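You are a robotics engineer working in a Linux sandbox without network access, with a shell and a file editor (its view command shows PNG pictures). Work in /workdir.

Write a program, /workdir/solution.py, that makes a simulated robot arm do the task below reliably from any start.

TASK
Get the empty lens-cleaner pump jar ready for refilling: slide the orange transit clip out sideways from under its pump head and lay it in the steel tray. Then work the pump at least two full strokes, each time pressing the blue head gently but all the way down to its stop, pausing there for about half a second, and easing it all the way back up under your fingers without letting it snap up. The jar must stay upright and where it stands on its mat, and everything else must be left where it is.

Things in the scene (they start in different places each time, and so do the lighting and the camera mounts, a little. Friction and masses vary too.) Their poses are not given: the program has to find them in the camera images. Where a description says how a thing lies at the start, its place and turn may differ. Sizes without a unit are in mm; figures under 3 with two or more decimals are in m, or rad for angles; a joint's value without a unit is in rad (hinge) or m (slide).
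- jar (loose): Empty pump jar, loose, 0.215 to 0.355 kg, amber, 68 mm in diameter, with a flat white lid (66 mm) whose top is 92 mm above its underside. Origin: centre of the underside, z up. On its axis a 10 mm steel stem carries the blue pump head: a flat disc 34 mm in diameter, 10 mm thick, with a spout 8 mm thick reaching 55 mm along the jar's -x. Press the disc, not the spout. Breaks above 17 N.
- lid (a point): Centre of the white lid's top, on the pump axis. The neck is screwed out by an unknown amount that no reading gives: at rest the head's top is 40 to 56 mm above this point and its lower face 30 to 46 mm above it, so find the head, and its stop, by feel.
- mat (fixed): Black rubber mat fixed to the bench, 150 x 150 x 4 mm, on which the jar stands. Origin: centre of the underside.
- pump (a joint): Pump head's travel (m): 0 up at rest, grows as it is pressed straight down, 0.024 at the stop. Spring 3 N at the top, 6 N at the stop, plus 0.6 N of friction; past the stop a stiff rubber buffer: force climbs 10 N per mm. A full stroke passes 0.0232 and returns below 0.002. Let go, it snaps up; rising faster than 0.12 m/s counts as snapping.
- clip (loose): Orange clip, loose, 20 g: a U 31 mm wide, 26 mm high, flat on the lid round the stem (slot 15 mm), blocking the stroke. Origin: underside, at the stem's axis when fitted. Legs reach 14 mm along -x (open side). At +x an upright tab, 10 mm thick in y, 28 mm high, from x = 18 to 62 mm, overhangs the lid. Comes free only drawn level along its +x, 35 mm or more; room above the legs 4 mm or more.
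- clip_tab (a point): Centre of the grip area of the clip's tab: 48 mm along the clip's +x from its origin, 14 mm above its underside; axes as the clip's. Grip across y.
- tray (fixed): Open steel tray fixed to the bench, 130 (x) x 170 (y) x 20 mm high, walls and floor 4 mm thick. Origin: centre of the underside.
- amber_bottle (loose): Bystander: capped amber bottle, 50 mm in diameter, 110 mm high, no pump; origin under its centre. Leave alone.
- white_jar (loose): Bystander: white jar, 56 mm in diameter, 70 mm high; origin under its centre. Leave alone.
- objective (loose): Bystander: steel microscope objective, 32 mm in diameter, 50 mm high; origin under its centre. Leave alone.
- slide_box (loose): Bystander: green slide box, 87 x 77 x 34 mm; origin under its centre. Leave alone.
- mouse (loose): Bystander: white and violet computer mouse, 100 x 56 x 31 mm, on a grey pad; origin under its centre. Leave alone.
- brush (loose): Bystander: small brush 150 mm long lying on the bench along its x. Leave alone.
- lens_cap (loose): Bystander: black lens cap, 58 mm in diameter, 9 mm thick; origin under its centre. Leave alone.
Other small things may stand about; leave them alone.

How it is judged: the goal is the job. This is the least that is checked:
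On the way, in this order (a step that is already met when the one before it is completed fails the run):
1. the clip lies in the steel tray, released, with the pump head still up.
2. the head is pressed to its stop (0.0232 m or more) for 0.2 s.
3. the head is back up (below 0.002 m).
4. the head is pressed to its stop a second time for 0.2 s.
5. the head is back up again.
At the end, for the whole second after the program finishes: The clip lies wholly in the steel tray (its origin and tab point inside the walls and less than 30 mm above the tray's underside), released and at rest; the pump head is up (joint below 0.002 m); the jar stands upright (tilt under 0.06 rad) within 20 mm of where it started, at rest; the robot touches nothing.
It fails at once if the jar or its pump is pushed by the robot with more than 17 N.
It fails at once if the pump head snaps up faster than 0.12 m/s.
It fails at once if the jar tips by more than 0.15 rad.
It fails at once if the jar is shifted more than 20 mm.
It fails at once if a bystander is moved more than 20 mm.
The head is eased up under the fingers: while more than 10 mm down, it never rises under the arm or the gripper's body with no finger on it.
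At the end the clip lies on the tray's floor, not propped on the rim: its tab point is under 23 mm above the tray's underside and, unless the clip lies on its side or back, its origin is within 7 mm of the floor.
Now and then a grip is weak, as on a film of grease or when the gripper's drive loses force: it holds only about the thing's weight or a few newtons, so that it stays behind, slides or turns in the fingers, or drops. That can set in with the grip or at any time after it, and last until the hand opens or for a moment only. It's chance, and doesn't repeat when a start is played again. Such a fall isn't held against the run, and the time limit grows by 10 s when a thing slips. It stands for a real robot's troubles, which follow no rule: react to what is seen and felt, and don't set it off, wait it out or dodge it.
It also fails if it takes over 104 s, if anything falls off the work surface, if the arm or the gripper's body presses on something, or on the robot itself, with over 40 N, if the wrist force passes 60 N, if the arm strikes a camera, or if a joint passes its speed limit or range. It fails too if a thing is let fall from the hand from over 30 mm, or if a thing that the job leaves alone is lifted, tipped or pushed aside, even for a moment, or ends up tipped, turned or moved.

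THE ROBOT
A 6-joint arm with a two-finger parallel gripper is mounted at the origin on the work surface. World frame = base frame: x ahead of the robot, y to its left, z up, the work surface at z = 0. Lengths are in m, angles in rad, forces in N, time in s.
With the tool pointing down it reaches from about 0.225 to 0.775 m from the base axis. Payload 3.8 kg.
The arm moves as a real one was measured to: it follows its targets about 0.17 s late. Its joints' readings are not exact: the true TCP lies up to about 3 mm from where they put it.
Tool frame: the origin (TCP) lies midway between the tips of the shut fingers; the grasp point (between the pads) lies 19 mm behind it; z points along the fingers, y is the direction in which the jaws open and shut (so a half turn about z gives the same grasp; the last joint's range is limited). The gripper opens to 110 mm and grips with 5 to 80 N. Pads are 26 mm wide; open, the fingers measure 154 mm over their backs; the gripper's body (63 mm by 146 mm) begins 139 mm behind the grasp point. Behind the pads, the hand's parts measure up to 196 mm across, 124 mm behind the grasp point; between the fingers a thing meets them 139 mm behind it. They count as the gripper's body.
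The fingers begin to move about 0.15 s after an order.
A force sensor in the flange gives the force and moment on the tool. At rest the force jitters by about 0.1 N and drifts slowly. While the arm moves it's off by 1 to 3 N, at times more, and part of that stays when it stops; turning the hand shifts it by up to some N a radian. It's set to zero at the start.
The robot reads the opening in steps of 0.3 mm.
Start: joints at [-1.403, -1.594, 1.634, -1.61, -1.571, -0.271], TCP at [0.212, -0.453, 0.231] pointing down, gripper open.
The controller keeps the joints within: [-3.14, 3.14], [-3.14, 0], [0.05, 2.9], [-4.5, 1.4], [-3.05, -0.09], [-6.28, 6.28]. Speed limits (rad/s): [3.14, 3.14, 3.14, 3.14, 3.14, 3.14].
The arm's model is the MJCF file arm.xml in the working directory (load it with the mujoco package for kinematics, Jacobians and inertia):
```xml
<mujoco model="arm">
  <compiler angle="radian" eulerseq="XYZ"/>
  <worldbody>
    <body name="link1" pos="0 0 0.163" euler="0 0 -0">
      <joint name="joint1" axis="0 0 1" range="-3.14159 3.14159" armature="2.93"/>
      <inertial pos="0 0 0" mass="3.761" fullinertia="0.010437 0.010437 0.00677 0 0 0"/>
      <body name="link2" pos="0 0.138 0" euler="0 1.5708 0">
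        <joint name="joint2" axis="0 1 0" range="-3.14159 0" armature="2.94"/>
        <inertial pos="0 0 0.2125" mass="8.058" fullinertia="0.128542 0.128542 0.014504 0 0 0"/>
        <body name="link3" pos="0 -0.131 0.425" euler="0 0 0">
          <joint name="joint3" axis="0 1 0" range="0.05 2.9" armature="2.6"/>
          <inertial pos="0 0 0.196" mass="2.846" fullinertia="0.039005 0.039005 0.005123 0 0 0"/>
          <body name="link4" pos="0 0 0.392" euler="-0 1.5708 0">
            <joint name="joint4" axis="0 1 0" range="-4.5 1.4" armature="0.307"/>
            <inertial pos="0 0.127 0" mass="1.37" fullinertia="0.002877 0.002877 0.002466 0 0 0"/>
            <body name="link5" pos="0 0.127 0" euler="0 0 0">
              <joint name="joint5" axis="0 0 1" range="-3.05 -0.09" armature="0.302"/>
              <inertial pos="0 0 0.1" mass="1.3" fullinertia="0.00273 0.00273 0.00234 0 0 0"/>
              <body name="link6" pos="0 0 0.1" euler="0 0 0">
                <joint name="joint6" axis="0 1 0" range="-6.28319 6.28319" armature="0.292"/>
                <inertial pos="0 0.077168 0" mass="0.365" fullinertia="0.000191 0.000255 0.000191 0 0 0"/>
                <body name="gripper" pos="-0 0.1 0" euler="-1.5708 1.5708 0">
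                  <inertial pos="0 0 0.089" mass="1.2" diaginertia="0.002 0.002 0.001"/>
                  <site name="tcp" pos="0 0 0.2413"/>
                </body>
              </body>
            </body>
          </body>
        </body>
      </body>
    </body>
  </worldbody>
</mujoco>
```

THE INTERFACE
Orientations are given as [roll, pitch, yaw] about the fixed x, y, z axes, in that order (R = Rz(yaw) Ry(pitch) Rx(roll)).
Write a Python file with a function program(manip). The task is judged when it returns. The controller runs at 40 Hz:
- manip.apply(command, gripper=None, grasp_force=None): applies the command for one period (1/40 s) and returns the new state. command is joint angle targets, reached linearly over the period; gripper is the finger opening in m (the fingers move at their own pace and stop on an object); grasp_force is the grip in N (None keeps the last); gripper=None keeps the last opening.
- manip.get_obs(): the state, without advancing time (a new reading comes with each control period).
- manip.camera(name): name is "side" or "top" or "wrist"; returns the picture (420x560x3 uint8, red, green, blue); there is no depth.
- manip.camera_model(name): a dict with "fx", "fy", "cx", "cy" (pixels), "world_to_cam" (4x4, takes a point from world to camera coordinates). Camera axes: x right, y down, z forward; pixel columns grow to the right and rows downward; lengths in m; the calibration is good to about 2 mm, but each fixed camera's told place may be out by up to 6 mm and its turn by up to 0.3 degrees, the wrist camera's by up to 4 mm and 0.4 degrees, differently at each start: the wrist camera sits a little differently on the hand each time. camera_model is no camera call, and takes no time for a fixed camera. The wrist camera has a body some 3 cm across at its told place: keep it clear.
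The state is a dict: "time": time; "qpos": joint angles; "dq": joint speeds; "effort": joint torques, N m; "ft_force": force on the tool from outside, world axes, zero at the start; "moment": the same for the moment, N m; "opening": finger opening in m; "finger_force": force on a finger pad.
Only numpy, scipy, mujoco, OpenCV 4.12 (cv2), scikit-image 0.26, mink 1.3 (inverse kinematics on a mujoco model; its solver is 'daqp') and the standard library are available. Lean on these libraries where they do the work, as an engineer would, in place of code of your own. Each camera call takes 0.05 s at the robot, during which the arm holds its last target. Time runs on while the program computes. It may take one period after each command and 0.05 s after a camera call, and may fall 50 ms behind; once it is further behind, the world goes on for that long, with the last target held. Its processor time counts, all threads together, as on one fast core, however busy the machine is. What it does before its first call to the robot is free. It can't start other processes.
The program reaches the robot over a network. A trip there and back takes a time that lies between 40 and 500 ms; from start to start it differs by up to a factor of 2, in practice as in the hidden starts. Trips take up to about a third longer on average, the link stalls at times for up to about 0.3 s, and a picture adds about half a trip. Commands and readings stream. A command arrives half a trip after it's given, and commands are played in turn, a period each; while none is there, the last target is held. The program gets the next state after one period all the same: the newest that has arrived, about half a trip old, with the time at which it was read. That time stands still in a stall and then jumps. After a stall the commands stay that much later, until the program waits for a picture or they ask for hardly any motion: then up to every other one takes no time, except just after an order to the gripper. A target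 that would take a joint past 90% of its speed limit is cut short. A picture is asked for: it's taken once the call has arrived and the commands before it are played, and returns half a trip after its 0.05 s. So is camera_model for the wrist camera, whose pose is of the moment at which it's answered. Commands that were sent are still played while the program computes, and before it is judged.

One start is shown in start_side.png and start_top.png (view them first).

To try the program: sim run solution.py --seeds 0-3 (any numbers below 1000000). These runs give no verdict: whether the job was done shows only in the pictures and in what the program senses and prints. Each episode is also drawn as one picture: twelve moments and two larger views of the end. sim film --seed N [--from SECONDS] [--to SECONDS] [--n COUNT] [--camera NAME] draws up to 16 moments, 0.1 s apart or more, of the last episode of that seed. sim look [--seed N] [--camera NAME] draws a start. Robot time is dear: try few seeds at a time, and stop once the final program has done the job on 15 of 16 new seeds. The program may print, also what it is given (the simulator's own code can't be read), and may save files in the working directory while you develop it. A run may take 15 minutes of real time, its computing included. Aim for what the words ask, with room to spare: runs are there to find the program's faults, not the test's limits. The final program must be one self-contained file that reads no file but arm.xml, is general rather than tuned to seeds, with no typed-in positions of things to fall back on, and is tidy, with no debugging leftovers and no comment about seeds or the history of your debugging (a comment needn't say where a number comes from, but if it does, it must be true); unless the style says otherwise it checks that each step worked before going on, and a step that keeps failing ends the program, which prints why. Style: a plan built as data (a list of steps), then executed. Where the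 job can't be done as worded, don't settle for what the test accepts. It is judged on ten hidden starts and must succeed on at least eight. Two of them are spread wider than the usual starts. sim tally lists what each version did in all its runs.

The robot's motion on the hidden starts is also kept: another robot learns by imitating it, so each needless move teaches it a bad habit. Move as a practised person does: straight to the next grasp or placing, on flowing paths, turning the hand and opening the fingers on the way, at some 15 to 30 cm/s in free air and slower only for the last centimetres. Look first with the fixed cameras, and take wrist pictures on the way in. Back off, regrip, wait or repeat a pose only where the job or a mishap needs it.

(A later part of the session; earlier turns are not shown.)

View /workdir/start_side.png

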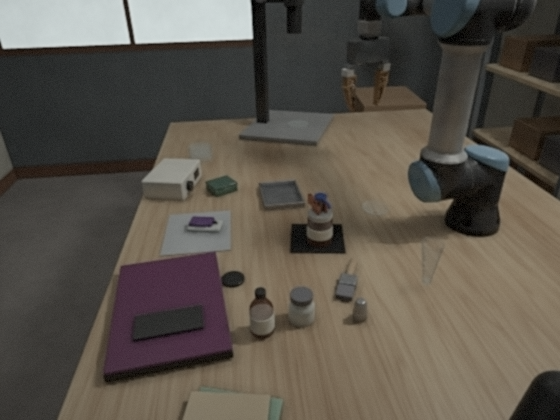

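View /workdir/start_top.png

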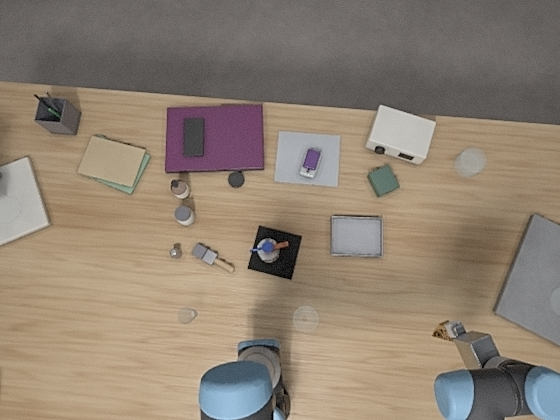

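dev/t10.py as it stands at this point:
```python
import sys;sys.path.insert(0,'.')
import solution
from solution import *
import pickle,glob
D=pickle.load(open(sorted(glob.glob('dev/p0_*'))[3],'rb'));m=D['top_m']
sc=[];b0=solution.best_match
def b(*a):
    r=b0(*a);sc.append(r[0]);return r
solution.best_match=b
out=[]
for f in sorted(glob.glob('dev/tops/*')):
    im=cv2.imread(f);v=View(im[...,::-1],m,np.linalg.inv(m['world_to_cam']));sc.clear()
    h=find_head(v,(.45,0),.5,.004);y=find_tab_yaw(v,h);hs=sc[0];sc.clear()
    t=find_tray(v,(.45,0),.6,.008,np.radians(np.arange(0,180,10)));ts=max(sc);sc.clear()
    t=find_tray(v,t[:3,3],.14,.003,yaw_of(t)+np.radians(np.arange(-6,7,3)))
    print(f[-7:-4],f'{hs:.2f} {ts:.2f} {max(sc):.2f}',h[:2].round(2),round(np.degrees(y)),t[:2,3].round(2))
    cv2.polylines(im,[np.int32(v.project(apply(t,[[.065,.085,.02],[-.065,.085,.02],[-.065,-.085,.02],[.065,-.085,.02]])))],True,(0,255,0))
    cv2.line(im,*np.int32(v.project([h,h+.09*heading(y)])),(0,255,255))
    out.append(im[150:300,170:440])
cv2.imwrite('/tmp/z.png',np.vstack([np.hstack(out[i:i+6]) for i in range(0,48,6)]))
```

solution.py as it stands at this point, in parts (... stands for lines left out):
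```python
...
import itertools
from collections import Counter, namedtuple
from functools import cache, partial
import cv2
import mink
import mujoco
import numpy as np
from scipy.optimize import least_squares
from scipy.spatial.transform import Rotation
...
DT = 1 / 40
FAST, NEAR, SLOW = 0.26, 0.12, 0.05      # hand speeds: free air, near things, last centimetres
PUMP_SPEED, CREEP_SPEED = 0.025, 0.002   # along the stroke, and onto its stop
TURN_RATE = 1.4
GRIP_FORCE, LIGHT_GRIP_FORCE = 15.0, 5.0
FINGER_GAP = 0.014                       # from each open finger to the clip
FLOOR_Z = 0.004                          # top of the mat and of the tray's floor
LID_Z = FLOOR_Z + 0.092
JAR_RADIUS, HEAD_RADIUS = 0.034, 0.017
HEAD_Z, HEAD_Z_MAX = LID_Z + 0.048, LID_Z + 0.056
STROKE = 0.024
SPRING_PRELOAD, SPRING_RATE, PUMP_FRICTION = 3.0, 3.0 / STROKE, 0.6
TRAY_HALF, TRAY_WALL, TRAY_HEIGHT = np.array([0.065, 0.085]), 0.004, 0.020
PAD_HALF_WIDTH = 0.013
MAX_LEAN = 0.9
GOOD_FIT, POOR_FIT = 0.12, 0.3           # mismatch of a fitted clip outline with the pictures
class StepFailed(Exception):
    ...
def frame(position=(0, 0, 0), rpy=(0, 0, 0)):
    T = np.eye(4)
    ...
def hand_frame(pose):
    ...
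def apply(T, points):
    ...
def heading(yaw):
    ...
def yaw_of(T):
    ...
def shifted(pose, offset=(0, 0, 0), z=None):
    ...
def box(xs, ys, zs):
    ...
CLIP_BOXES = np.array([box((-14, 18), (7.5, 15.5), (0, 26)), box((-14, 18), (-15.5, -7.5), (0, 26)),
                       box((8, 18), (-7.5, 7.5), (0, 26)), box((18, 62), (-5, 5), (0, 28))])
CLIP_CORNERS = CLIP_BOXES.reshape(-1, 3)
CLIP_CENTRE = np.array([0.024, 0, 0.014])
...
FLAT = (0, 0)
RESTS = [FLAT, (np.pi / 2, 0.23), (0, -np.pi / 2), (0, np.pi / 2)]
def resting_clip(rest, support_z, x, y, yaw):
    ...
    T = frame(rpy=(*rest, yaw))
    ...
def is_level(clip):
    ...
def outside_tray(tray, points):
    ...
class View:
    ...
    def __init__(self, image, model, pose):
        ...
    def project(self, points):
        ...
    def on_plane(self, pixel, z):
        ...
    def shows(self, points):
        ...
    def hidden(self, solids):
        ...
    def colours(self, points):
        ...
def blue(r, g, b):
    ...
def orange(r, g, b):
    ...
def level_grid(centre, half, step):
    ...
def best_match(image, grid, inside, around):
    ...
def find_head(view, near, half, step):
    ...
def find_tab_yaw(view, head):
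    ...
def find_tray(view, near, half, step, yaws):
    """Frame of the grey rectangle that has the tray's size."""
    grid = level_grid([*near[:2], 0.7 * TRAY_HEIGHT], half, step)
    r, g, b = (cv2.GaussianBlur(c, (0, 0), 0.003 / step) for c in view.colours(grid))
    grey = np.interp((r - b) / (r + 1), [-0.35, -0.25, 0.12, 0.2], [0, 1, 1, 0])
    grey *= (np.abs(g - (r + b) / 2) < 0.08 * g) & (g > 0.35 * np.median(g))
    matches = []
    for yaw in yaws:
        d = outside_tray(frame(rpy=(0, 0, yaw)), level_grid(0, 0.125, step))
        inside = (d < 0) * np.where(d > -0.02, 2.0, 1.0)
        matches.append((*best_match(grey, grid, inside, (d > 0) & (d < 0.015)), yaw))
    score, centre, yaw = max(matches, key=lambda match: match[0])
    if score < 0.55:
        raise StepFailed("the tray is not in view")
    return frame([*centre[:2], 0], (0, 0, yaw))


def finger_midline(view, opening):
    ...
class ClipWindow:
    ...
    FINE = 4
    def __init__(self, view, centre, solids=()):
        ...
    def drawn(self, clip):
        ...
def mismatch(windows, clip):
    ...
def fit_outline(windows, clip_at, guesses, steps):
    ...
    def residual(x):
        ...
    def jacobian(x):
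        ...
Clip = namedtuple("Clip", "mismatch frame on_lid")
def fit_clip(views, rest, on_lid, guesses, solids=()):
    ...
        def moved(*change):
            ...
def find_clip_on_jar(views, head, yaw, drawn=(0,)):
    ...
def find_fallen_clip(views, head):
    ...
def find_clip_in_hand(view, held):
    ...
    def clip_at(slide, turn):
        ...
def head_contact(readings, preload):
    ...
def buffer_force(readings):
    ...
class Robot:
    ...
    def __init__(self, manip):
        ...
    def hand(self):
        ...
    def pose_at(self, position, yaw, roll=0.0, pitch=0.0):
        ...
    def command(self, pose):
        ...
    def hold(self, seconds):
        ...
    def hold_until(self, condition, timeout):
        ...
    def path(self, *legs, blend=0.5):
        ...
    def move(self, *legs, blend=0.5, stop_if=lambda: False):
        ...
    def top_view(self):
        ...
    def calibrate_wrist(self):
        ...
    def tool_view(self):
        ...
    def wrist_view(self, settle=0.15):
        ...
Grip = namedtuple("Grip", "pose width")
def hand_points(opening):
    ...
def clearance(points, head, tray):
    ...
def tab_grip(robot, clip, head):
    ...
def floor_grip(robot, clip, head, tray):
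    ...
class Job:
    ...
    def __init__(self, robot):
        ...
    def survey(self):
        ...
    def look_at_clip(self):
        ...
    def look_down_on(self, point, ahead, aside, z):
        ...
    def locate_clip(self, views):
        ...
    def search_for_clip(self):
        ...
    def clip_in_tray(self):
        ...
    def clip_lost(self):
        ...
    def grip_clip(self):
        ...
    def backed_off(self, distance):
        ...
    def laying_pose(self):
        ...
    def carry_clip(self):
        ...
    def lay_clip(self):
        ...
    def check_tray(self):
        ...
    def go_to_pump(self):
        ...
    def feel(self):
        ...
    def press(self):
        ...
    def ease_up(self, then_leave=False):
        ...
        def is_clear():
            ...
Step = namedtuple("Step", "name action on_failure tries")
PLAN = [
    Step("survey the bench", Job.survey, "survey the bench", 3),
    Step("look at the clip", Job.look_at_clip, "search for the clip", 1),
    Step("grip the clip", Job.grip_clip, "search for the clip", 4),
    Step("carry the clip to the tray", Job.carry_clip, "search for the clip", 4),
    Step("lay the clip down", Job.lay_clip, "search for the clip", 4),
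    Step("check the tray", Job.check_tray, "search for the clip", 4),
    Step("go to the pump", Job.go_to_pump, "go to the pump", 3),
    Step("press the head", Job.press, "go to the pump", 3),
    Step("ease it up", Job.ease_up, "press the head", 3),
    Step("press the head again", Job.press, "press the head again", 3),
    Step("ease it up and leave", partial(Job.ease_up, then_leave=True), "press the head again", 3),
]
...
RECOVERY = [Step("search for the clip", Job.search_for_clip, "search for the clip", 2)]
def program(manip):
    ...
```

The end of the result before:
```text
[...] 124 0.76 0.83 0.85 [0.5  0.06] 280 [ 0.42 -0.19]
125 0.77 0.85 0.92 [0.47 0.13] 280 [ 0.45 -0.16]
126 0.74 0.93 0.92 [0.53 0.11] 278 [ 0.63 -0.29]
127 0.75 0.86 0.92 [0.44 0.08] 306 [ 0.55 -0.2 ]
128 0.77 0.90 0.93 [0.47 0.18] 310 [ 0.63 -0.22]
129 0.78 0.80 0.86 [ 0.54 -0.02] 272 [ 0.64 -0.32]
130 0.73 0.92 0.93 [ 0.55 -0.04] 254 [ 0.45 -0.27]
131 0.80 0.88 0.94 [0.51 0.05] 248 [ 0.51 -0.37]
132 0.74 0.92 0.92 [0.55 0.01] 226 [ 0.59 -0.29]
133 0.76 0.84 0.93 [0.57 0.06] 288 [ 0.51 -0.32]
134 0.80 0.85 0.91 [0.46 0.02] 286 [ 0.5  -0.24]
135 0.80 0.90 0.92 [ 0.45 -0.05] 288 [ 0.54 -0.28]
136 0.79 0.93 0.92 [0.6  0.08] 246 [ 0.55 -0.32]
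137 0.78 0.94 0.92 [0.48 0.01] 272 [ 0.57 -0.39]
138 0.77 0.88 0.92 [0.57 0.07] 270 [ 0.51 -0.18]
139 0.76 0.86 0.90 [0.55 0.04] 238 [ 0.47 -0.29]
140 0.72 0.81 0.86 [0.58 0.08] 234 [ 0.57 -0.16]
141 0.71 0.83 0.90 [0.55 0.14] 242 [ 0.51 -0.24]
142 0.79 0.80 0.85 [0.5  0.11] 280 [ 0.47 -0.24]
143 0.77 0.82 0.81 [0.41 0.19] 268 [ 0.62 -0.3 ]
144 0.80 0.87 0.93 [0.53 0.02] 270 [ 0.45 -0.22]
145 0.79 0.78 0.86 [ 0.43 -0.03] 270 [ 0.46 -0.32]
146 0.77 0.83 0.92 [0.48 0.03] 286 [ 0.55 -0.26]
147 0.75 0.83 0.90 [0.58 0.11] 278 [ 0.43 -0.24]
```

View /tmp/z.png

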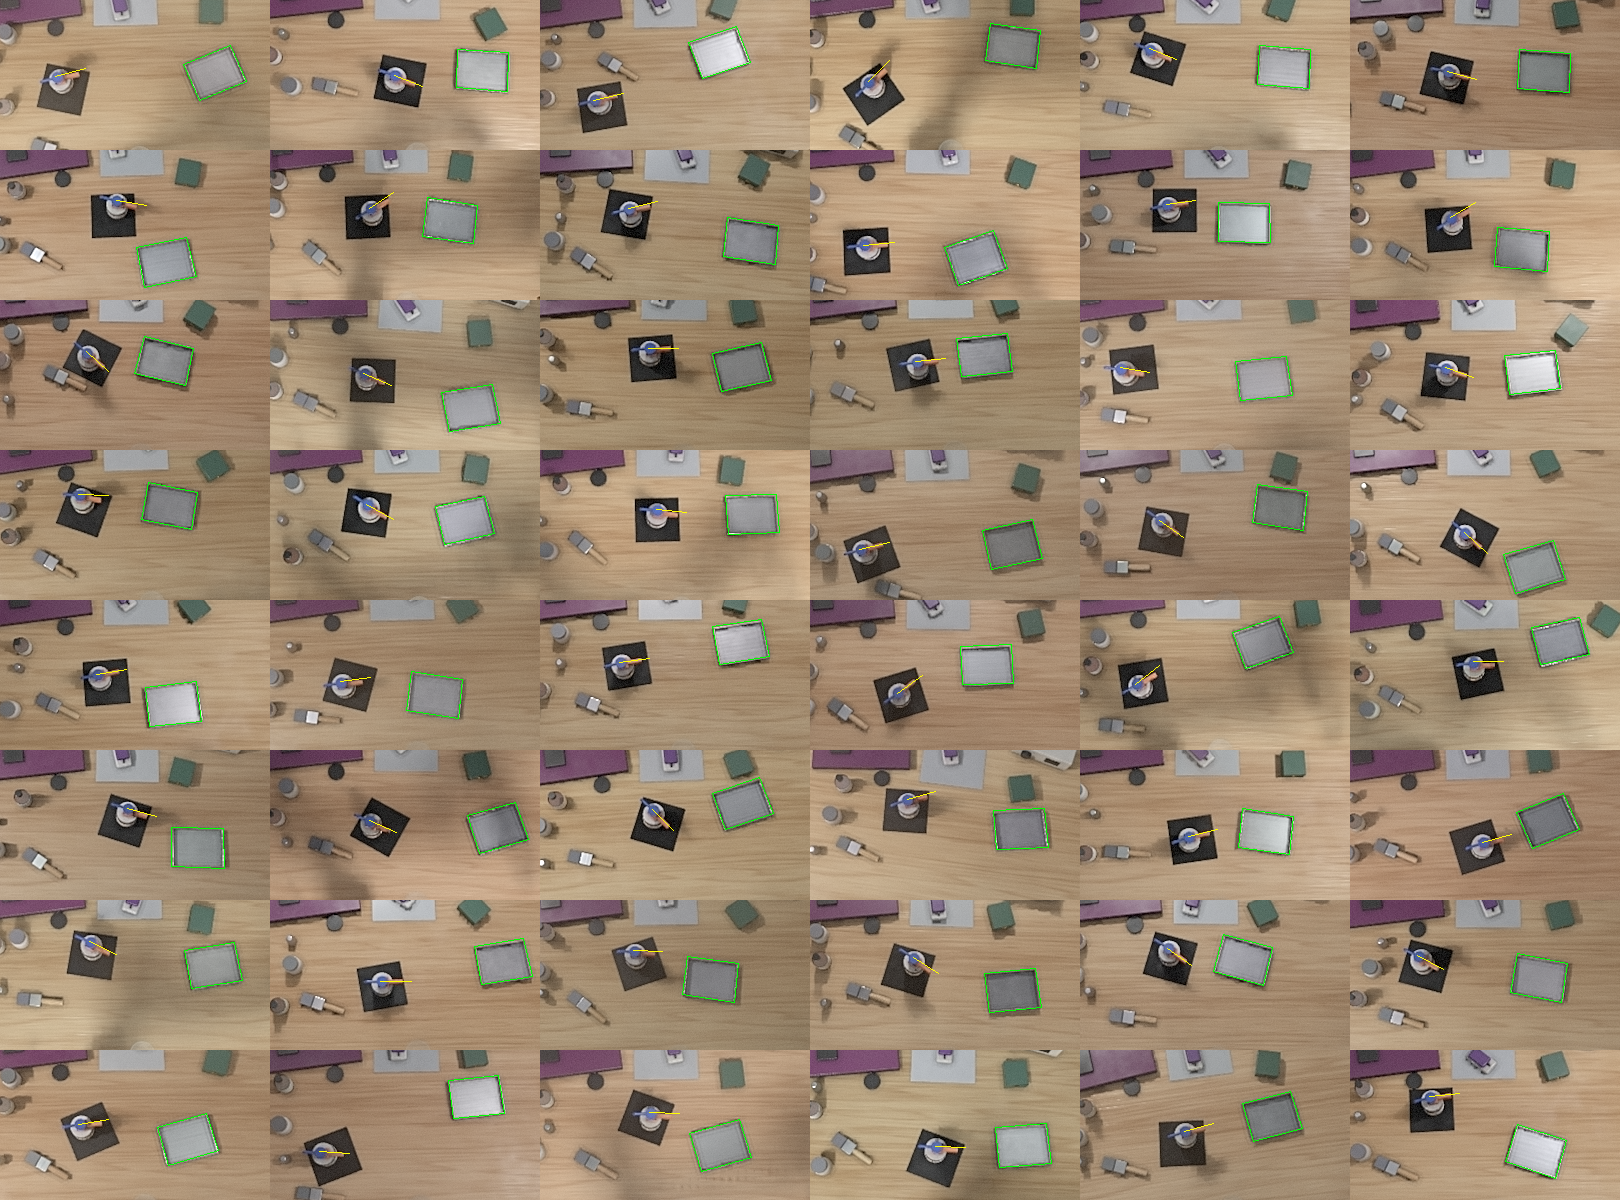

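```bash
cd /workdir; python - <<'E'
s=open('solution.py').read()
a="    grey = np.interp((r - b) / (r + 1), [-0.35, -0.25, 0.12, 0.2], [0, 1, 1, 0])\n"
assert a in s
s=s.replace(a,"""    warmth = (r - b) / (r + 1)
    wood = np.percentile(warmth, 80)
    grey = np.interp(warmth - wood, [-0.6, -0.5, -0.14, -0.07], [0, 1, 1, 0])
""")
open('solution.py','w').write(s)
E
python dev/t10.py | sort -k3,3 | head -6;  python dev/t10.py | awk '{print $(NF-1),$NF}' | tr '\n' ' '; cat solution.py | sed -n '100,420p'
```

```bash
cd /workdir; sed -n '420,800p' solution.py
```

```text
143 0.77 0.62 0.67 [0.41 0.19] 268 [ 0.62 -0.3 ]
119 0.71 0.65 0.67 [0.56 0.06] 242 [ 0.54 -0.26]
124 0.76 0.65 0.70 [0.5  0.06] 280 [ 0.42 -0.19]
115 0.80 0.69 0.68 [0.54 0.03] 278 [ 0.59 -0.2 ]
101 0.77 0.72 0.71 [ 0.5  -0.03] 250 [ 0.54 -0.32]
140 0.72 0.72 0.71 [0.58 0.08] 234 [ 0.57 -0.16]
0.53 -0.33] 0.54 -0.32] 0.6 -0.21] 0.62 -0.29] -0.3 ] 0.54 -0.26] 0.4 -0.17] 0.54 -0.22] 0.47 -0.32] 0.41 -0.17] 0.53 -0.16] 0.44 -0.19] 0.57 -0.16] 0.41 -0.28] 0.55 -0.29] -0.2 ] 0.51 -0.22] 0.53 -0.23] 0.58 -0.18] 0.54 -0.26] 0.56 -0.32] 0.46 -0.29] 0.58 -0.28] 0.38 -0.23] 0.42 -0.19] 0.45 -0.16] 0.63 -0.29] -0.2 ] 0.63 -0.22] 0.64 -0.32] 0.45 -0.27] 0.51 -0.37] 0.59 -0.29] 0.51 -0.31] 0.5 -0.24] 0.54 -0.27] 0.55 -0.32] -0.4 ] 0.51 -0.18] 0.47 -0.29] 0.57 -0.16] 0.51 -0.24] 0.47 -0.24] -0.3 ] 0.45 -0.22] 0.46 -0.32] 0.55 -0.25] 0.43 -0.24] 

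def outside_tray(tray, points):
    """Level distance of points beyond the tray's outer walls (negative within them)."""
    return (np.abs(apply(np.linalg.inv(tray), points)[..., :2]) - TRAY_HALF).max(-1)


# ---------------------------------------------------------------- vision

class View:
    """A picture with the camera's intrinsics and its pose."""

    def __init__(self, image, model, pose):
        self.image, self.pose = image.astype(np.float32), pose
        self.clear_rows = len(image)        # below these the fingers are in the way
        self.K = np.array([[model["fx"], 0, model["cx"]], [0, model["fy"], model["cy"]], [0, 0, 1]])

    def project(self, points):
        p = (np.asarray(points) - self.pose[:3, 3]) @ self.pose[:3, :3] @ self.K.T
        return p[..., :2] / p[..., 2:]

    def on_plane(self, pixel, z):
        ray = self.pose[:3, :3] @ np.linalg.solve(self.K, [*pixel, 1])
        return self.pose[:3, 3] + ray * (z - self.pose[2, 3]) / ray[2]

    def shows(self, points):
        pixels = self.project(points)
        return np.all((pixels > 0) & (pixels < [self.image.shape[1], self.clear_rows]))

    def hidden(self, solids):
        """Mask of what the fingers and some convex solids, each given by its corners, hide."""
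        mask = np.zeros(self.image.shape[:2], np.uint8)
        mask[self.clear_rows:] = 1
        for corners in solids:
            cv2.fillConvexPoly(mask, cv2.convexHull(np.int32(self.project(corners))), 1)
        return mask > 0

    def colours(self, points):
        """Red, green and blue seen at a 2-d array of points."""
        uv = self.project(points).astype(np.float32)
        return np.moveaxis(cv2.remap(self.image, uv[..., 0], uv[..., 1], cv2.INTER_LINEAR), -1, 0)


def blue(r, g, b):
    return np.clip((b - g - 1.5 * np.maximum(r - g, 0)) / (b + 25) / 0.25, 0, 1)


def orange(r, g, b):
    return np.clip(((r - 2 * g + b) / (r + 30) - 0.06) / 0.08, 0, 1) * (g > b)


def level_grid(centre, half, step):
    ticks = np.arange(-round(half / step), round(half / step) + 1) * step
    x, y = np.meshgrid(ticks, ticks)
    return np.dstack([x, y, 0 * x]) + centre


def best_match(image, grid, inside, around):
    """Where the image is brightest under the mask `inside` against the mask `around`."""
    score = cv2.filter2D(np.float32(image), -1, inside / inside.sum() - around / around.sum())
    index = np.unravel_index(score.argmax(), score.shape)
    return score[index], grid[index]


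def find_head(view, near, half, step):
    """Centre of the blue disc."""
    grid = level_grid([*near[:2], HEAD_Z], half, step)
    radius = np.linalg.norm(level_grid(0, 0.03, step), axis=-1)
    score, centre = best_match(blue(*view.colours(grid)), grid, radius < HEAD_RADIUS,
                               (radius > HEAD_RADIUS + 0.002) & (radius < 0.03))
    if score < 0.4:
        raise StepFailed("the pump head is not in view")
    return centre


def find_tab_yaw(view, head):
    """Direction from the head in which the orange tab lies, opposite the blue spout."""
    yaws = np.radians(np.arange(0, 360, 2))
    rays = heading(yaws)[:, None] * np.arange(0.026, 0.056, 0.002)[:, None]
    score = blue(*view.colours(head - rays)) + orange(*view.colours([*head[:2], LID_Z + 0.022] + rays))
    return yaws[np.argmax(sum(np.roll(score.mean(1), k) for k in range(-4, 5)))]


def find_tray(view, near, half, step, yaws):
    """Frame of the grey rectangle that has the tray's size."""
    grid = level_grid([*near[:2], 0.7 * TRAY_HEIGHT], half, step)
    r, g, b = (cv2.GaussianBlur(c, (0, 0), 0.003 / step) for c in view.colours(grid))
    warmth = (r - b) / (r + 1)
    wood = np.percentile(warmth, 80)
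    grey = np.interp(warmth - wood, [-0.6, -0.5, -0.14, -0.07], [0, 1, 1, 0])
    grey *= (np.abs(g - (r + b) / 2) < 0.08 * g) & (g > 0.35 * np.median(g))
    matches = []
    for yaw in yaws:
        d = outside_tray(frame(rpy=(0, 0, yaw)), level_grid(0, 0.125, step))
        inside = (d < 0) * np.where(d > -0.02, 2.0, 1.0)
        matches.append((*best_match(grey, grid, inside, (d > 0) & (d < 0.015)), yaw))
    score, centre, yaw = max(matches, key=lambda match: match[0])
    if score < 0.55:
        raise StepFailed("the tray is not in view")
    return frame([*centre[:2], 0], (0, 0, yaw))


def finger_midline(view, opening):
    """Tool y at which a view, posed in the tool frame, shows the middle between the fingertips."""
    across = np.linspace(-0.012, 0.012, 121)
    edges = []
    for side in (-1, 1):
        x, y = np.meshgrid(np.linspace(0.002, 0.009, 12), side * (opening / 2 + across))
        r, _, b = view.colours(np.dstack([x, y, 0 * x]))
        saturation = np.mean((r - b) / (r + 1), axis=1)
        saturation = np.minimum(saturation, np.percentile(saturation, 70))      # mutes the fingers' ribs
        rise = np.convolve(saturation, np.r_[np.ones(8), 0, -np.ones(8)], "valid")
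        edges.append(y[8 + rise.argmax(), 0])
    if abs(edges[1] - edges[0] - opening) > 0.005:
        return 0.0
    return np.mean(edges)


class ClipWindow:
    """The orange round a point of a wrist picture, for comparison with the clip's outline."""

    FINE = 4

    def __init__(self, view, centre, solids=()):
        self.view = view
        half = 0.062 * view.K[0, 0] / np.linalg.norm(centre - view.pose[:3, 3])
        size = np.array(view.image.shape[1::-1])
        self.low = np.clip(view.project(centre) - half, 0, size - 8).astype(int)
        high = np.clip(view.project(centre) + half, self.low + 8, size).astype(int)
        window = np.s_[self.low[1]:high[1], self.low[0]:high[0]]
        rgb = np.moveaxis(cv2.GaussianBlur(view.image[window], (0, 0), 0.7), -1, 0)
        self.visible = (cv2.dilate(blue(*rgb), np.ones((5, 5))) < 0.85) & ~view.hidden(solids)[window]
        # Colour bleeds over the outline: put the edge where it has fallen to half its height nearby.
        chroma = (rgb[0] - 2 * rgb[1] + rgb[2]) * (rgb[1] > rgb[2])
        share = chroma / np.maximum(cv2.dilate(chroma, np.ones((7, 7))), 1)
        seen = np.minimum(orange(*rgb), np.clip((share - 0.25) / 0.35, 0, 1))
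        self.seen = cv2.GaussianBlur(seen, (0, 0), 1.0)[self.visible]

    def drawn(self, clip):
        """What `seen` would be for a clip with this frame."""
        canvas = np.zeros(np.multiply(self.visible.shape, self.FINE), np.uint8)
        for corners in (self.view.project(apply(clip, CLIP_BOXES)) - self.low + 0.5) * self.FINE - 0.5:
            cv2.fillConvexPoly(canvas, cv2.convexHull(np.int32(corners * 16)), 255, shift=4)
        coarse = cv2.resize(canvas, self.visible.shape[::-1], interpolation=cv2.INTER_AREA)
        return cv2.GaussianBlur(np.float32(coarse) / 255, (0, 0), 1.0)[self.visible]


def mismatch(windows, clip):
    """0 where the clip's outline and the orange agree, 1 where they have nothing in common."""
    drawn, seen = np.hstack([w.drawn(clip) for w in windows]), np.hstack([w.seen for w in windows])
    return (np.sum((drawn - seen) ** 2) + 10) / (np.sum(drawn ** 2) + np.sum(seen ** 2) + 10)


def fit_outline(windows, clip_at, guesses, steps):
    """Refine the best of the guesses at clip_at's arguments; returns the mismatch and the frame."""
    start = np.array(min(guesses, key=lambda guess: mismatch(windows, clip_at(*guess))))

    def residual(x):
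        clip = clip_at(*(start + x * steps))
        return np.hstack([w.drawn(clip) - w.seen for w in windows] + [0.01 * x])

    def jacobian(x):
        return np.stack([(residual(x + e) - residual(x - e)) / 2 for e in np.eye(len(x))], 1)

    result = least_squares(residual, np.zeros(len(start)), jacobian, method="lm", max_nfev=8, ftol=0.01)
    clip = clip_at(*(start + result.x * steps))
    return mismatch(windows, clip), clip


Clip = namedtuple("Clip", "mismatch frame on_lid")


def fit_clip(views, rest, on_lid, guesses, solids=()):
    """Fit (x, y, yaw) of a resting clip; with two views also its height and tilt, as it may lean."""
    clip_at = partial(resting_clip, rest, LID_Z if on_lid else 0.0)
    centre = apply(clip_at(*np.mean(guesses, 0)), CLIP_CENTRE)
    windows = [ClipWindow(view, centre, solids) for view in views]
    groups = np.array_split(guesses, 1 if len(views) == 1 else 4)
    error, clip = min((fit_outline(windows, clip_at, group, [0.0006, 0.0006, 0.02]) for group in groups),
                      key=lambda fit: fit[0])
    if len(views) > 1:
        def moved(*change):
            return clip @ frame(CLIP_CENTRE + change[:3], change[3:]) @ frame(-CLIP_CENTRE)

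        free_error, free = fit_outline(windows, moved, [np.zeros(6)], [0.001] * 3 + [0.05] * 3)
        supported = on_lid or abs(apply(free, CLIP_CORNERS)[:, 2].min() - FLOOR_Z / 2) < 0.007
        if supported and free_error < error - 0.02:
            return Clip(free_error + 0.02, free, on_lid)
    return Clip(error, clip, on_lid)


def find_clip_on_jar(views, head, yaw, drawn=(0,)):
    """The clip on the lid, its tab towards roughly `yaw`, drawn out by about one of the given lengths."""
    guesses = [(*(head + (CLIP_CENTRE[0] + length) * heading(a))[:2], a)
               for a in yaw + np.linspace(-0.3, 0.3, 9) for length in drawn]
    return fit_clip(views, FLAT, True, guesses)


def find_fallen_clip(views, head):
    """The clip on the bench, on the mat or in the tray, in the rest that fits the pictures best."""
    rim = [*head[:2], 0] + JAR_RADIUS * heading(np.linspace(0, 2 * np.pi, 24))
    jar = [np.vstack([rim, rim + [0, 0, LID_Z]])]
    view = views[-1]
    mask = (orange(*np.moveaxis(cv2.GaussianBlur(view.image, (0, 0), 1.0), -1, 0)) > 0.7) & ~view.hidden(jar)
    count, _, stats, centres = cv2.connectedComponentsWithStats(cv2.dilate(np.uint8(mask), np.ones((5, 5))))
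    areas = stats[:, cv2.CC_STAT_AREA]
    blobs = sorted((i for i in range(1, count) if areas[i] > 250), key=lambda i: -areas[i])[:3]
    best = Clip(1.0, None, False)
    for blob, rest in itertools.product(blobs, RESTS):
        centre = view.on_plane(centres[blob], apply(resting_clip(rest, 0, 0, 0, 0), CLIP_CENTRE)[2])
        guesses = [(*(centre + 0.004 * heading(a))[:2], a) for a in np.radians(np.arange(0, 360, 20))]
        clip = fit_clip(views, rest, False, guesses, jar)
        from_axis = np.linalg.norm((apply(clip.frame, CLIP_CORNERS) - head)[:, :2], axis=1).min()
        if clip.mismatch < best.mismatch and from_axis > 0.7 * JAR_RADIUS:
            best = clip
        if best.mismatch < GOOD_FIT / 2 and is_level(best.frame):
            break
    return best


def find_clip_in_hand(view, held):
    """The clip's frame in the tool frame: `held`, unless it is seen to have turned or slid."""
    pivot = frame([0, 0, -0.010])

    def clip_at(slide, turn):
        return pivot @ frame(rpy=(0, turn, 0)) @ frame([slide, 0, 0]) @ np.linalg.inv(pivot) @ held

    windows = [ClipWindow(view, np.array([-0.03, 0, 0]))]
    guesses = itertools.product(np.linspace(-0.024, 0.008, 5), np.radians(np.arange(0, 100, 15)))
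    error, clip = fit_outline(windows, clip_at, guesses, [0.0006, 0.03])
    return clip if error < min(mismatch(windows, held) - 0.05, POOR_FIT) else held


# ---------------------------------------------------------------- touch

def head_contact(readings, preload):
    """Hand heights just above and just below where the pump's spring sets in.

    `readings` are (height, upward force), from high to low. Each split of them into free and
    touching is tried against the spring's known step and slope; the sensor's offset is free.
    """
    z, force = np.transpose(readings)
    depth = z[:, None] - z
    touching = np.arange(len(z))[:, None] < np.arange(len(z))
    split = np.var(force - touching * (preload + SPRING_RATE * depth), axis=1).argmin()
    return z[split], z[min(split + 1, len(z) - 1)]


def buffer_force(readings):
    """By how much the latest force exceeds the force a few millimetres further up."""
    z, force = np.transpose(readings)
    further_up = force[z > z[-1] + 0.001][-8:]
    return np.median(force[-3:]) - np.median(further_up) if len(further_up) else 0.0


# ---------------------------------------------------------------- robot

class Robot:
    """Streams smooth hand motions and takes posed pictures."""

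    def __init__(self, manip):
        self.manip = manip
        self.model = mujoco.MjModel.from_xml_path("arm.xml")
        self.data = mujoco.MjData(self.model)
        self.ik = mink.Configuration(self.model)
        self.ik_task = mink.FrameTask("tcp", "site", position_cost=1.0, orientation_cost=0.3)
        self.obs = manip.get_obs()
        self.ik.update(np.array(self.obs["qpos"]))
        hand = self.hand()
        self.pose = np.r_[hand[:3, 3], 0, 0, yaw_of(hand)]
        self.start_twist = self.pose[5] - np.arctan2(self.pose[1], self.pose[0])
        self.opening, self.grip_force = None, GRIP_FORCE
        self.wrist_model = self.mount = None

    def hand(self):
        """The tool frame by the latest joint readings."""
        self.data.qpos[:] = self.obs["qpos"]
        mujoco.mj_kinematics(self.model, self.data)
        T = frame(self.data.site("tcp").xpos)
        T[:3, :3] = self.data.site("tcp").xmat.reshape(3, 3)
        return T

    def pose_at(self, position, yaw, roll=0.0, pitch=0.0):
        """A hand pose, its yaw wound so that the last joint turns least and stays in range."""
        azimuth = np.arctan2(position[1], position[0])
        twist = self.pose[5] - np.arctan2(self.pose[1], self.pose[0])
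        yaws = [y for y in yaw + 2 * np.pi * np.arange(-3, 4) if abs(y - azimuth - self.start_twist) < 5.0]
        return np.r_[position, roll, pitch, min(yaws, key=lambda y: abs(y - azimuth - twist))]

    def command(self, pose):
        self.ik_task.set_target(mink.SE3.from_matrix(hand_frame(pose)))
        for _ in range(2):
            self.ik.integrate_inplace(mink.solve_ik(self.ik, [self.ik_task], 1.0, "daqp", damping=1e-8), 1.0)
        self.pose = pose
        self.obs = self.manip.apply(self.ik.q, gripper=self.opening, grasp_force=self.grip_force)

    def hold(self, seconds):
        for _ in range(round(seconds / DT)):
            self.command(self.pose)

    def hold_until(self, condition, timeout):
        for _ in range(round(timeout / DT)):
            if condition():
                return True
            self.command(self.pose)
        return False

    def path(self, *legs, blend=0.5):
        """One pose a period along (pose, speed) legs, corners and ends rounded over `blend` seconds."""
        poses, times = [self.pose], [0.0]
        for pose, speed in legs:
            change = pose - poses[-1]
            times.append(times[-1] + max(np.linalg.norm(change[:3]) / speed,
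                                         np.linalg.norm(change[3:]) / TURN_RATE, 1e-3))
            poses.append(pose)
        window = np.hanning(round(blend / DT) + 2)[1:-1]
        t = np.arange(2 - len(window), times[-1] / DT + len(window)) * DT
        return np.stack([np.convolve(np.interp(t, times, axis), window / window.sum(), "valid")
                         for axis in np.transpose(poses)], 1)

    def move(self, *legs, blend=0.5, stop_if=lambda: False):
```

```text
    def move(self, *legs, blend=0.5, stop_if=lambda: False):
        """Follow a path; if stop_if comes true, brake along it and return False."""
        path = self.path(*legs, blend=blend)
        for i, pose in enumerate(path):
            self.command(pose)
            if stop_if():
                for ahead in np.cumsum(np.linspace(0.9, 0.1, 9)):
                    self.command(np.array([np.interp(i + ahead, range(len(path)), axis) for axis in path.T]))
                return False
        return True

    def top_view(self):
        model = self.manip.camera_model("top")
        return View(self.manip.camera("top"), model, np.linalg.inv(model["world_to_cam"]))

    def calibrate_wrist(self):
        """At rest: find the wrist camera's place on the hand, centred on the fingers it sees."""
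        self.wrist_model = self.manip.camera_model("wrist")
        self.mount = np.linalg.inv(self.wrist_model["world_to_cam"] @ self.hand())
        self.mount[1, 3] -= finger_midline(self.tool_view(), self.obs["opening"])

    def tool_view(self):
        """A wrist picture posed in the tool frame."""
        view = View(self.manip.camera("wrist"), self.wrist_model, self.mount)
        view.clear_rows = int(view.project([-PAD_HALF_WIDTH, 0, 0])[1])
        return view

    def wrist_view(self, settle=0.15):
        """A wrist picture posed in the world frame."""
        self.hold(settle)
        view = self.tool_view()
        self.obs = self.manip.get_obs()
        view.pose = self.hand() @ self.mount
        return view


# ---------------------------------------------------------------- choosing a grip

Grip = namedtuple("Grip", "pose width")


@cache
def hand_points(opening):
    """Points on the outside of the fingers and the gripper's body, in the tool frame."""
    points = []
    for back in np.arange(0, 0.22, 0.008):
        half_x = np.interp(back, [0.095, 0.105, 0.140, 0.150], [PAD_HALF_WIDTH, 0.022, 0.022, 0.032])
        outer = opening / 2 + np.interp(back, [0, 0.07, 0.143], [0.004, 0.030, 0.043])
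        ys = np.linspace(opening / 2, outer, 3) if back < 0.150 else np.linspace(0, max(outer, 0.073), 6)
        points += itertools.product(np.linspace(-half_x, half_x, 5), np.r_[ys, -ys], [-back])
    return np.array(points)


def clearance(points, head, tray):
    """Least distance of points from the jar, the pump head and the tray's walls."""
    radial = np.linalg.norm(points[:, :2] - head[:2], axis=1)
    wall = np.abs(outside_tray(tray, points) + TRAY_WALL / 2) - TRAY_WALL / 2
    return min(np.maximum(radial - JAR_RADIUS, points[:, 2] - LID_Z).min(),
               np.maximum(radial - HEAD_RADIUS, points[:, 2] - HEAD_Z_MAX).min(),
               np.maximum(wall, points[:, 2] - TRAY_HEIGHT).min())


def tab_grip(robot, clip, head):
    """The grip on the tab of a clip on the lid; deeper if it is part drawn, as its tab may then dip."""
    part_drawn = np.linalg.norm((clip.frame[:3, 3] - head)[:2]) > 0.013
    position = apply(clip.frame, [0.046, 0, -0.002 if part_drawn else 0.006])
    return Grip(robot.pose_at(position, yaw_of(clip.frame)), 0.010)


def floor_grip(robot, clip, head, tray):
    """The plainest grip on a fallen clip that keeps the hand clear of floor, jar and tray."""
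    steep = abs(clip.frame[2, 0]) > 0.7
    places = (0.040, 0.008, 0.054, -0.004)
    if steep:
        places = (0.052, 0.042) if clip.frame[2, 0] > 0 else (-0.002, 0.008)
    holds = [(1, x, 0.010 if x > 0.035 else 0.031) for x in places] + [(2, x, 0.028) for x in (places if steep else (0.016, *places))]
    holds.append((0, CLIP_CENTRE[0], 0.076))
    # A standing clip is taken with the hand leaning back, so that leaning it forward lays the clip level.
    pitches = (-0.45, -0.2, -0.7) if steep else (0, 0.25, -0.25, 0.5, -0.5)
    best_room, best = 0.002, None
    for rise, pitch, (axis, x, width), sign in itertools.product((0, 0.008, 0.016), pitches, holds, (1, -1)):
        jaws = sign * clip.frame[:3, axis]
        yaw = np.arctan2(jaws[0], -jaws[1])
        if abs(jaws[2]) > 0.5 or (axis and not steep and heading(yaw) @ clip.frame[:3, 0] < 0):
            continue
        pose = robot.pose_at(apply(clip.frame, [x, 0, CLIP_CENTRE[2]]), yaw, -np.arcsin(jaws[2]), pitch)
        fingers = hand_frame(pose)[:3, 2]
        points = apply(hand_frame(pose), hand_points(width + 2 * FINGER_GAP))
        reach = min(0.009, (FLOOR_Z + 0.005 - points[:, 2].min()) / fingers[2]) - rise
        room = clearance(points + reach * fingers, head, tray)
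        if reach > -0.008 and room > best_room:
            best_room, best = room, Grip(shifted(pose, reach * fingers), width)
            if room > 0.007:
                break
    if best is None:
        raise StepFailed("no room for the fingers round the fallen clip")
    return best


# ---------------------------------------------------------------- the steps

class Job:
    """What is known of the scene, and the steps that act on it."""

    def __init__(self, robot):
        self.robot = robot
        self.head = self.tab_yaw = self.tray = None
        self.clip = self.grip = self.held = None
        self.last_seen = None                       # where the clip was last known to be
        self.head_top = None                        # hand heights just above and below first touch
        self.head_stop = None                       # commanded height that holds the head at its stop

    def survey(self):
        top = self.robot.top_view()
        self.robot.calibrate_wrist()
        reach_centre, reach_half = (0.45, 0), 0.5
        self.head = find_head(top, reach_centre, reach_half, 0.004)
        self.tab_yaw = find_tab_yaw(top, self.head)
        tray = find_tray(top, reach_centre, reach_half + 0.1, 0.008, np.radians(np.arange(0, 180, 10)))
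        self.tray = find_tray(top, tray[:3, 3], 0.14, 0.003, yaw_of(tray) + np.radians(np.arange(-6, 7, 3)))
        self.last_seen = self.head + 0.04 * heading(self.tab_yaw)

    def look_at_clip(self):
        robot = self.robot
        position = np.r_[(self.head + 0.068 * heading(self.tab_yaw))[:2], HEAD_Z_MAX + 0.016]
        robot.opening = 0.010 + 2 * FINGER_GAP
        robot.move((robot.pose_at(position, self.tab_yaw), FAST), blend=0.6)
        view = robot.wrist_view(settle=0.25)
        head = find_head(view, self.head, 0.05, 0.001)
        self.tray[:2, 3] += (head - self.head)[:2]      # the top camera is out by as much there
        self.head = head
        self.clip = find_clip_on_jar([view], head, self.tab_yaw)
        if self.clip.mismatch > POOR_FIT:
            raise StepFailed("the clip is not seen under the head")

    def look_down_on(self, point, ahead, aside, z):
        """A wrist picture from above the pump's height, the hand some way from a point."""
        robot = self.robot
        position = point + ahead * heading(self.tab_yaw) + aside * heading(self.tab_yaw + np.pi / 2)
        robot.move((shifted(robot.pose, z=max(robot.pose[2], HEAD_Z_MAX + 0.01)), 0.2),
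                   (robot.pose_at([*position[:2], z], self.tab_yaw), FAST))
        return robot.wrist_view(settle=0.25)

    def locate_clip(self, views):
        """Find the clip on the jar or fallen; returns whether the pictures leave no doubt."""
        self.clip = find_clip_on_jar(views, self.head, self.tab_yaw, drawn=np.arange(0, 0.035, 0.008))
        if self.clip.mismatch > GOOD_FIT:
            self.clip = min(self.clip, find_fallen_clip(views, self.head), key=lambda clip: clip.mismatch)
        return (self.clip.mismatch < GOOD_FIT and is_level(self.clip.frame)
                and views[-1].shows(apply(self.clip.frame, CLIP_CORNERS)))

    def search_for_clip(self):
        """After a mishap: open the hand and look where the clip last was, if in doubt from two sides."""
        robot = self.robot
        robot.opening = min(robot.obs["opening"] + 2 * FINGER_GAP, 0.110)
        robot.hold(0.2)
        for ahead, z in ((0.07, 0.19), (0.22, 0.28), (-0.05, 0.28)):
            view = self.look_down_on(self.last_seen, ahead, 0, z)
            if not self.locate_clip([view]) and self.clip.mismatch < 0.6:
                centre = apply(self.clip.frame, CLIP_CENTRE)
                if not view.shows(apply(self.clip.frame, CLIP_CORNERS)):
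                    view = self.look_down_on(centre, 0.09, 0, 0.19)
                aside = np.copysign(0.12, -centre @ heading(self.tab_yaw + np.pi / 2))
                self.locate_clip([view, self.look_down_on(centre, 0.14, aside, 0.17)])
            if self.clip.mismatch < POOR_FIT:
                self.last_seen = apply(self.clip.frame, CLIP_CENTRE)
                return "go to the pump" if self.clip_in_tray() else "grip the clip"
        raise StepFailed("the clip is nowhere to be seen")

    def clip_in_tray(self):
        corners = apply(self.clip.frame, CLIP_CORNERS)
        return is_level(self.clip.frame) and outside_tray(self.tray, corners).max() < -TRAY_WALL / 2

    def clip_lost(self):
        """Whether the fingers have closed on nothing; notes where the clip still was."""
        if self.robot.obs["opening"] < 0.004:
            return True
        self.last_seen = apply(self.robot.hand() @ self.held, CLIP_CENTRE)
        return False

    def grip_clip(self):
        robot = self.robot
        if self.clip.on_lid:
            self.grip = tab_grip(robot, self.clip, self.head)
            legs = [(self.backed_off(0.030), NEAR)]
        else:
            self.grip = floor_grip(robot, self.clip, self.head, self.tray)
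            legs = [(self.backed_off(0.15), FAST), (self.backed_off(0.035), NEAR)]
        pose, width = self.grip
        robot.opening = width + 2 * FINGER_GAP
        if self.clip.on_lid or self.clip.mismatch < GOOD_FIT:
            robot.move(*legs, (pose, SLOW), blend=0.4)
        else:
            robot.move(*legs, blend=0.4)
            robot.hold(0.4)
            unloaded = self.feel()[1]
            if not robot.move((pose, 0.006), stop_if=lambda: self.feel()[1] > unloaded + 5):
                robot.move((self.backed_off(0.035), SLOW), blend=0.2)
                raise StepFailed("the fingers met something on the way down")
        robot.hold(0.1)
        robot.opening, robot.grip_force = 0.0, GRIP_FORCE
        robot.hold_until(lambda: robot.obs["finger_force"] > 0.5 * GRIP_FORCE or robot.obs["opening"] < 0.003, 1.2)
        self.held = np.linalg.inv(hand_frame(pose)) @ self.clip.frame
        if self.clip_lost():
            raise StepFailed("the fingers closed on nothing")

    def backed_off(self, distance):
        """The grip pose, drawn back along the fingers."""
        return shifted(self.grip.pose, -distance * hand_frame(self.grip.pose)[:3, 2])

    def laying_pose(self):
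        """The hand pose that puts the held clip, level, just above the middle of the tray's floor."""
        tray, along = self.tray[:3, 3], self.held[:3, 0]
        pitch, yaw = self.grip.pose[4:]
        if abs(along[1]) < 0.7:
            pitch = np.clip(np.arctan(-along[2] / along[0]), -MAX_LEAN, MAX_LEAN)
        if abs(pitch) > 0.3:        # lean away from the jar, and round the base to stay within reach
            yaw = np.arctan2(tray[1], tray[0]) + np.copysign(np.pi / 2, pitch * np.cross(self.head, tray)[2])
        attitude = self.robot.pose_at(tray, yaw, pitch=pitch)[3:]
        hand = hand_frame(np.r_[0, 0, 0, attitude])
        clip_low = apply(hand @ self.held, CLIP_CORNERS)[:, 2].min()
        hand_low = apply(hand, hand_points(self.grip.width + FINGER_GAP))[:, 2].min()
        return np.r_[(tray - apply(hand @ self.held, CLIP_CENTRE))[:2],
                     FLOOR_Z + max(0.0015 - clip_low, 0.005 - hand_low), attitude]

    def carry_clip(self):
        """Draw the clip out level (or lift it, had it fallen) and bring it over the tray."""
        robot, pose = self.robot, self.grip.pose
        above = shifted(self.laying_pose(), (0, 0, 0.07))
        if self.clip.on_lid:
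            lifted, outward = shifted(pose, (0, 0, 0.001)), heading(pose[5])
            free = shifted(lifted, 0.065 * outward)
            legs = [(shifted(lifted, 0.003 * outward), 0.02), (shifted(lifted, 0.035 * outward), SLOW), (free, NEAR)]
        else:
            free = self.backed_off(0.07)
            legs = [(self.backed_off(0.02), SLOW), (free, NEAR)]
        points = np.vstack([hand_points(self.grip.width), apply(self.held, CLIP_CORNERS)])
        if any(clearance(apply(hand_frame(p), points), self.head, self.tray) < 0.008
               for p in np.linspace(free, above, 16)[1:]):
            legs += [(shifted(p, z=HEAD_Z_MAX + 0.08), FAST) for p in (free, above)]
        if not robot.move(*legs, (above, 0.2), blend=0.4, stop_if=self.clip_lost):
            raise StepFailed("the clip slipped from the fingers")

    def lay_clip(self):
        robot = self.robot
        self.held = find_clip_in_hand(robot.tool_view(), self.held)
        robot.grip_force = LIGHT_GRIP_FORCE     # so that the clip gives way if it meets the floor early
        pose = self.laying_pose()
        legs = [(shifted(pose, z=robot.pose[2]), NEAR), (shifted(pose, (0, 0, 0.018)), NEAR), (pose, 0.035)]
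        if not robot.move(*legs, blend=0.35, stop_if=self.clip_lost):
            raise StepFailed("the clip slipped from the fingers")
        robot.hold(0.1)
        width = robot.obs["opening"]
        robot.opening = width + FINGER_GAP
        if not robot.hold_until(lambda: robot.obs["opening"] > width + 0.005, 2.0):
            raise StepFailed("the fingers did not open")

    def check_tray(self):
        robot = self.robot
        yaw = robot.pose[5]
        risen = robot.pose_at([*(self.tray[:3, 3] + 0.025 * heading(yaw))[:2], HEAD_Z_MAX + 0.005], yaw)
        robot.move((shifted(robot.pose, (0, 0, 0.04)), NEAR), (risen, FAST), blend=0.4)
        self.clip = find_fallen_clip([robot.wrist_view(settle=0.05)], self.head)
        if self.clip.mismatch > POOR_FIT or not self.clip_in_tray():
            raise StepFailed("the clip is not seen lying in the tray")

    def go_to_pump(self):
        robot = self.robot
        robot.opening = 0.0
        position = np.r_[(self.head + 0.035 * heading(self.tab_yaw))[:2], HEAD_Z_MAX + 0.022]
        robot.move((robot.pose_at(position, self.tab_yaw), FAST))
        self.head = find_head(robot.wrist_view(), self.head, 0.05, 0.001)
        self.head_top = self.head_stop = None

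    def feel(self):
        """Height of the hand and upward force on it, from the latest reading."""
        return self.robot.hand()[2, 3], self.robot.obs["ft_force"][2]

    def press(self):
        """Press the head down with the shut fingertips until its buffer is felt, and pause there.

        Readings come late, so the hand goes at speed only to a height known to be safe: a stroke
        below the last free reading (plus what the arm yields), or the stop as felt before. From
        there it creeps, and never gets far ahead of the readings.
        """
        robot = self.robot
        over = np.r_[self.head[:2], min(robot.pose[2], HEAD_Z_MAX + 0.011), robot.pose[3:]]
        path = robot.path((over, NEAR), (shifted(over, z=LID_Z + 0.010), PUMP_SPEED), blend=0.35)
        readings, felt_since, top = [], None, (over[2], over[2])
        for tick in range(round(10 / DT)):
            z, force = self.feel()
            if z < over[2] + 0.002 and (z, force) not in readings[-1:]:
                readings.append((z, force))
                top = self.head_top or head_contact(readings, SPRING_PRELOAD + PUMP_FRICTION)
            height = robot.pose[2]
            depth = top[0] - z
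            if depth > STROKE / 2 and buffer_force(readings) > (2.0 if depth > STROKE - 0.0005 else 4.0):
                felt_since = felt_since or robot.obs["time"]
                if depth < STROKE - 0.002:
                    break
                if robot.obs["time"] - felt_since >= 0.15:      # with the lag, about half a second
                    self.head_top, self.head_stop = top, height
                    return
            else:
                felt_since = None
                if self.head_stop is None:
                    safe, lead = top[0] - STROKE - 0.0005, 0.0012
                else:
                    safe, lead = self.head_stop, 0.0008
                height = min(height - (height - safe) * 0.25, max(height - CREEP_SPEED * DT, z - lead), height)
            pose = path[min(tick, len(path) - 1)]
            robot.command(shifted(pose, z=max(pose[2], height)))
        robot.move((over, PUMP_SPEED))
        raise StepFailed("the stop was not felt at a full stroke's depth")

    def ease_up(self, then_leave=False):
        """Let the head rise under the fingertips; its spring must be felt all the way to the top."""
        robot = self.robot
        above, below = self.head_top
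        legs = [(shifted(robot.pose, z=above + 0.004), PUMP_SPEED)]
        if then_leave:
            legs.append((shifted(robot.pose, z=above + 0.04), NEAR))
        readings = []

        def is_clear():
            readings.append(self.feel())
            return readings[-1][0] > above + 0.003

        for pose in robot.path(*legs, blend=0.25):
            robot.command(pose)
            is_clear()
        robot.hold_until(is_clear, 1.5)
        near_top = sorted({r for r in readings if below - 0.016 < r[0] < above + 0.008}, reverse=True)
        if head_contact(near_top, SPRING_PRELOAD - PUMP_FRICTION)[0] < below - 0.002:
            raise StepFailed("the head did not follow the fingers to the top")


# ---------------------------------------------------------------- the plan

Step = namedtuple("Step", "name action on_failure tries")
PLAN = [
    Step("survey the bench", Job.survey, "survey the bench", 3),
    Step("look at the clip", Job.look_at_clip, "search for the clip", 1),
    Step("grip the clip", Job.grip_clip, "search for the clip", 4),
    Step("carry the clip to the tray", Job.carry_clip, "search for the clip", 4),
    Step("lay the clip down", Job.lay_clip, "search for the clip", 4),
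    Step("check the tray", Job.check_tray, "search for the clip", 4),
    Step("go to the pump", Job.go_to_pump, "go to the pump", 3),
    Step("press the head", Job.press, "go to the pump", 3),
    Step("ease it up", Job.ease_up, "press the head", 3),
    Step("press the head again", Job.press, "press the head again", 3),
    Step("ease it up and leave", partial(Job.ease_up, then_leave=True), "press the head again", 3),
]
# A recovery step returns the name of the step at which the plan goes on.
RECOVERY = [Step("search for the clip", Job.search_for_clip, "search for the clip", 2)]


def program(manip):
    job = Job(Robot(manip))
    steps = {step.name: step for step in PLAN + RECOVERY}
    following = {step.name: after.name for step, after in zip(PLAN, PLAN[1:])}
    failures = Counter()
    name = PLAN[0].name
    while name:
        step = steps[name]
        try:
            name = step.action(job) or following.get(name)
            print(f"{job.robot.obs['time']:5.1f} s  {step.name}: done")
        except StepFailed as reason:
            failures[step.name] += 1
            print(f"{job.robot.obs['time']:5.1f} s  {step.name}: {reason}")
            if failures[step.name] >= step.tries:
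                print(f"giving up: '{step.name}' keeps failing")
                return
            name = step.on_failure
```

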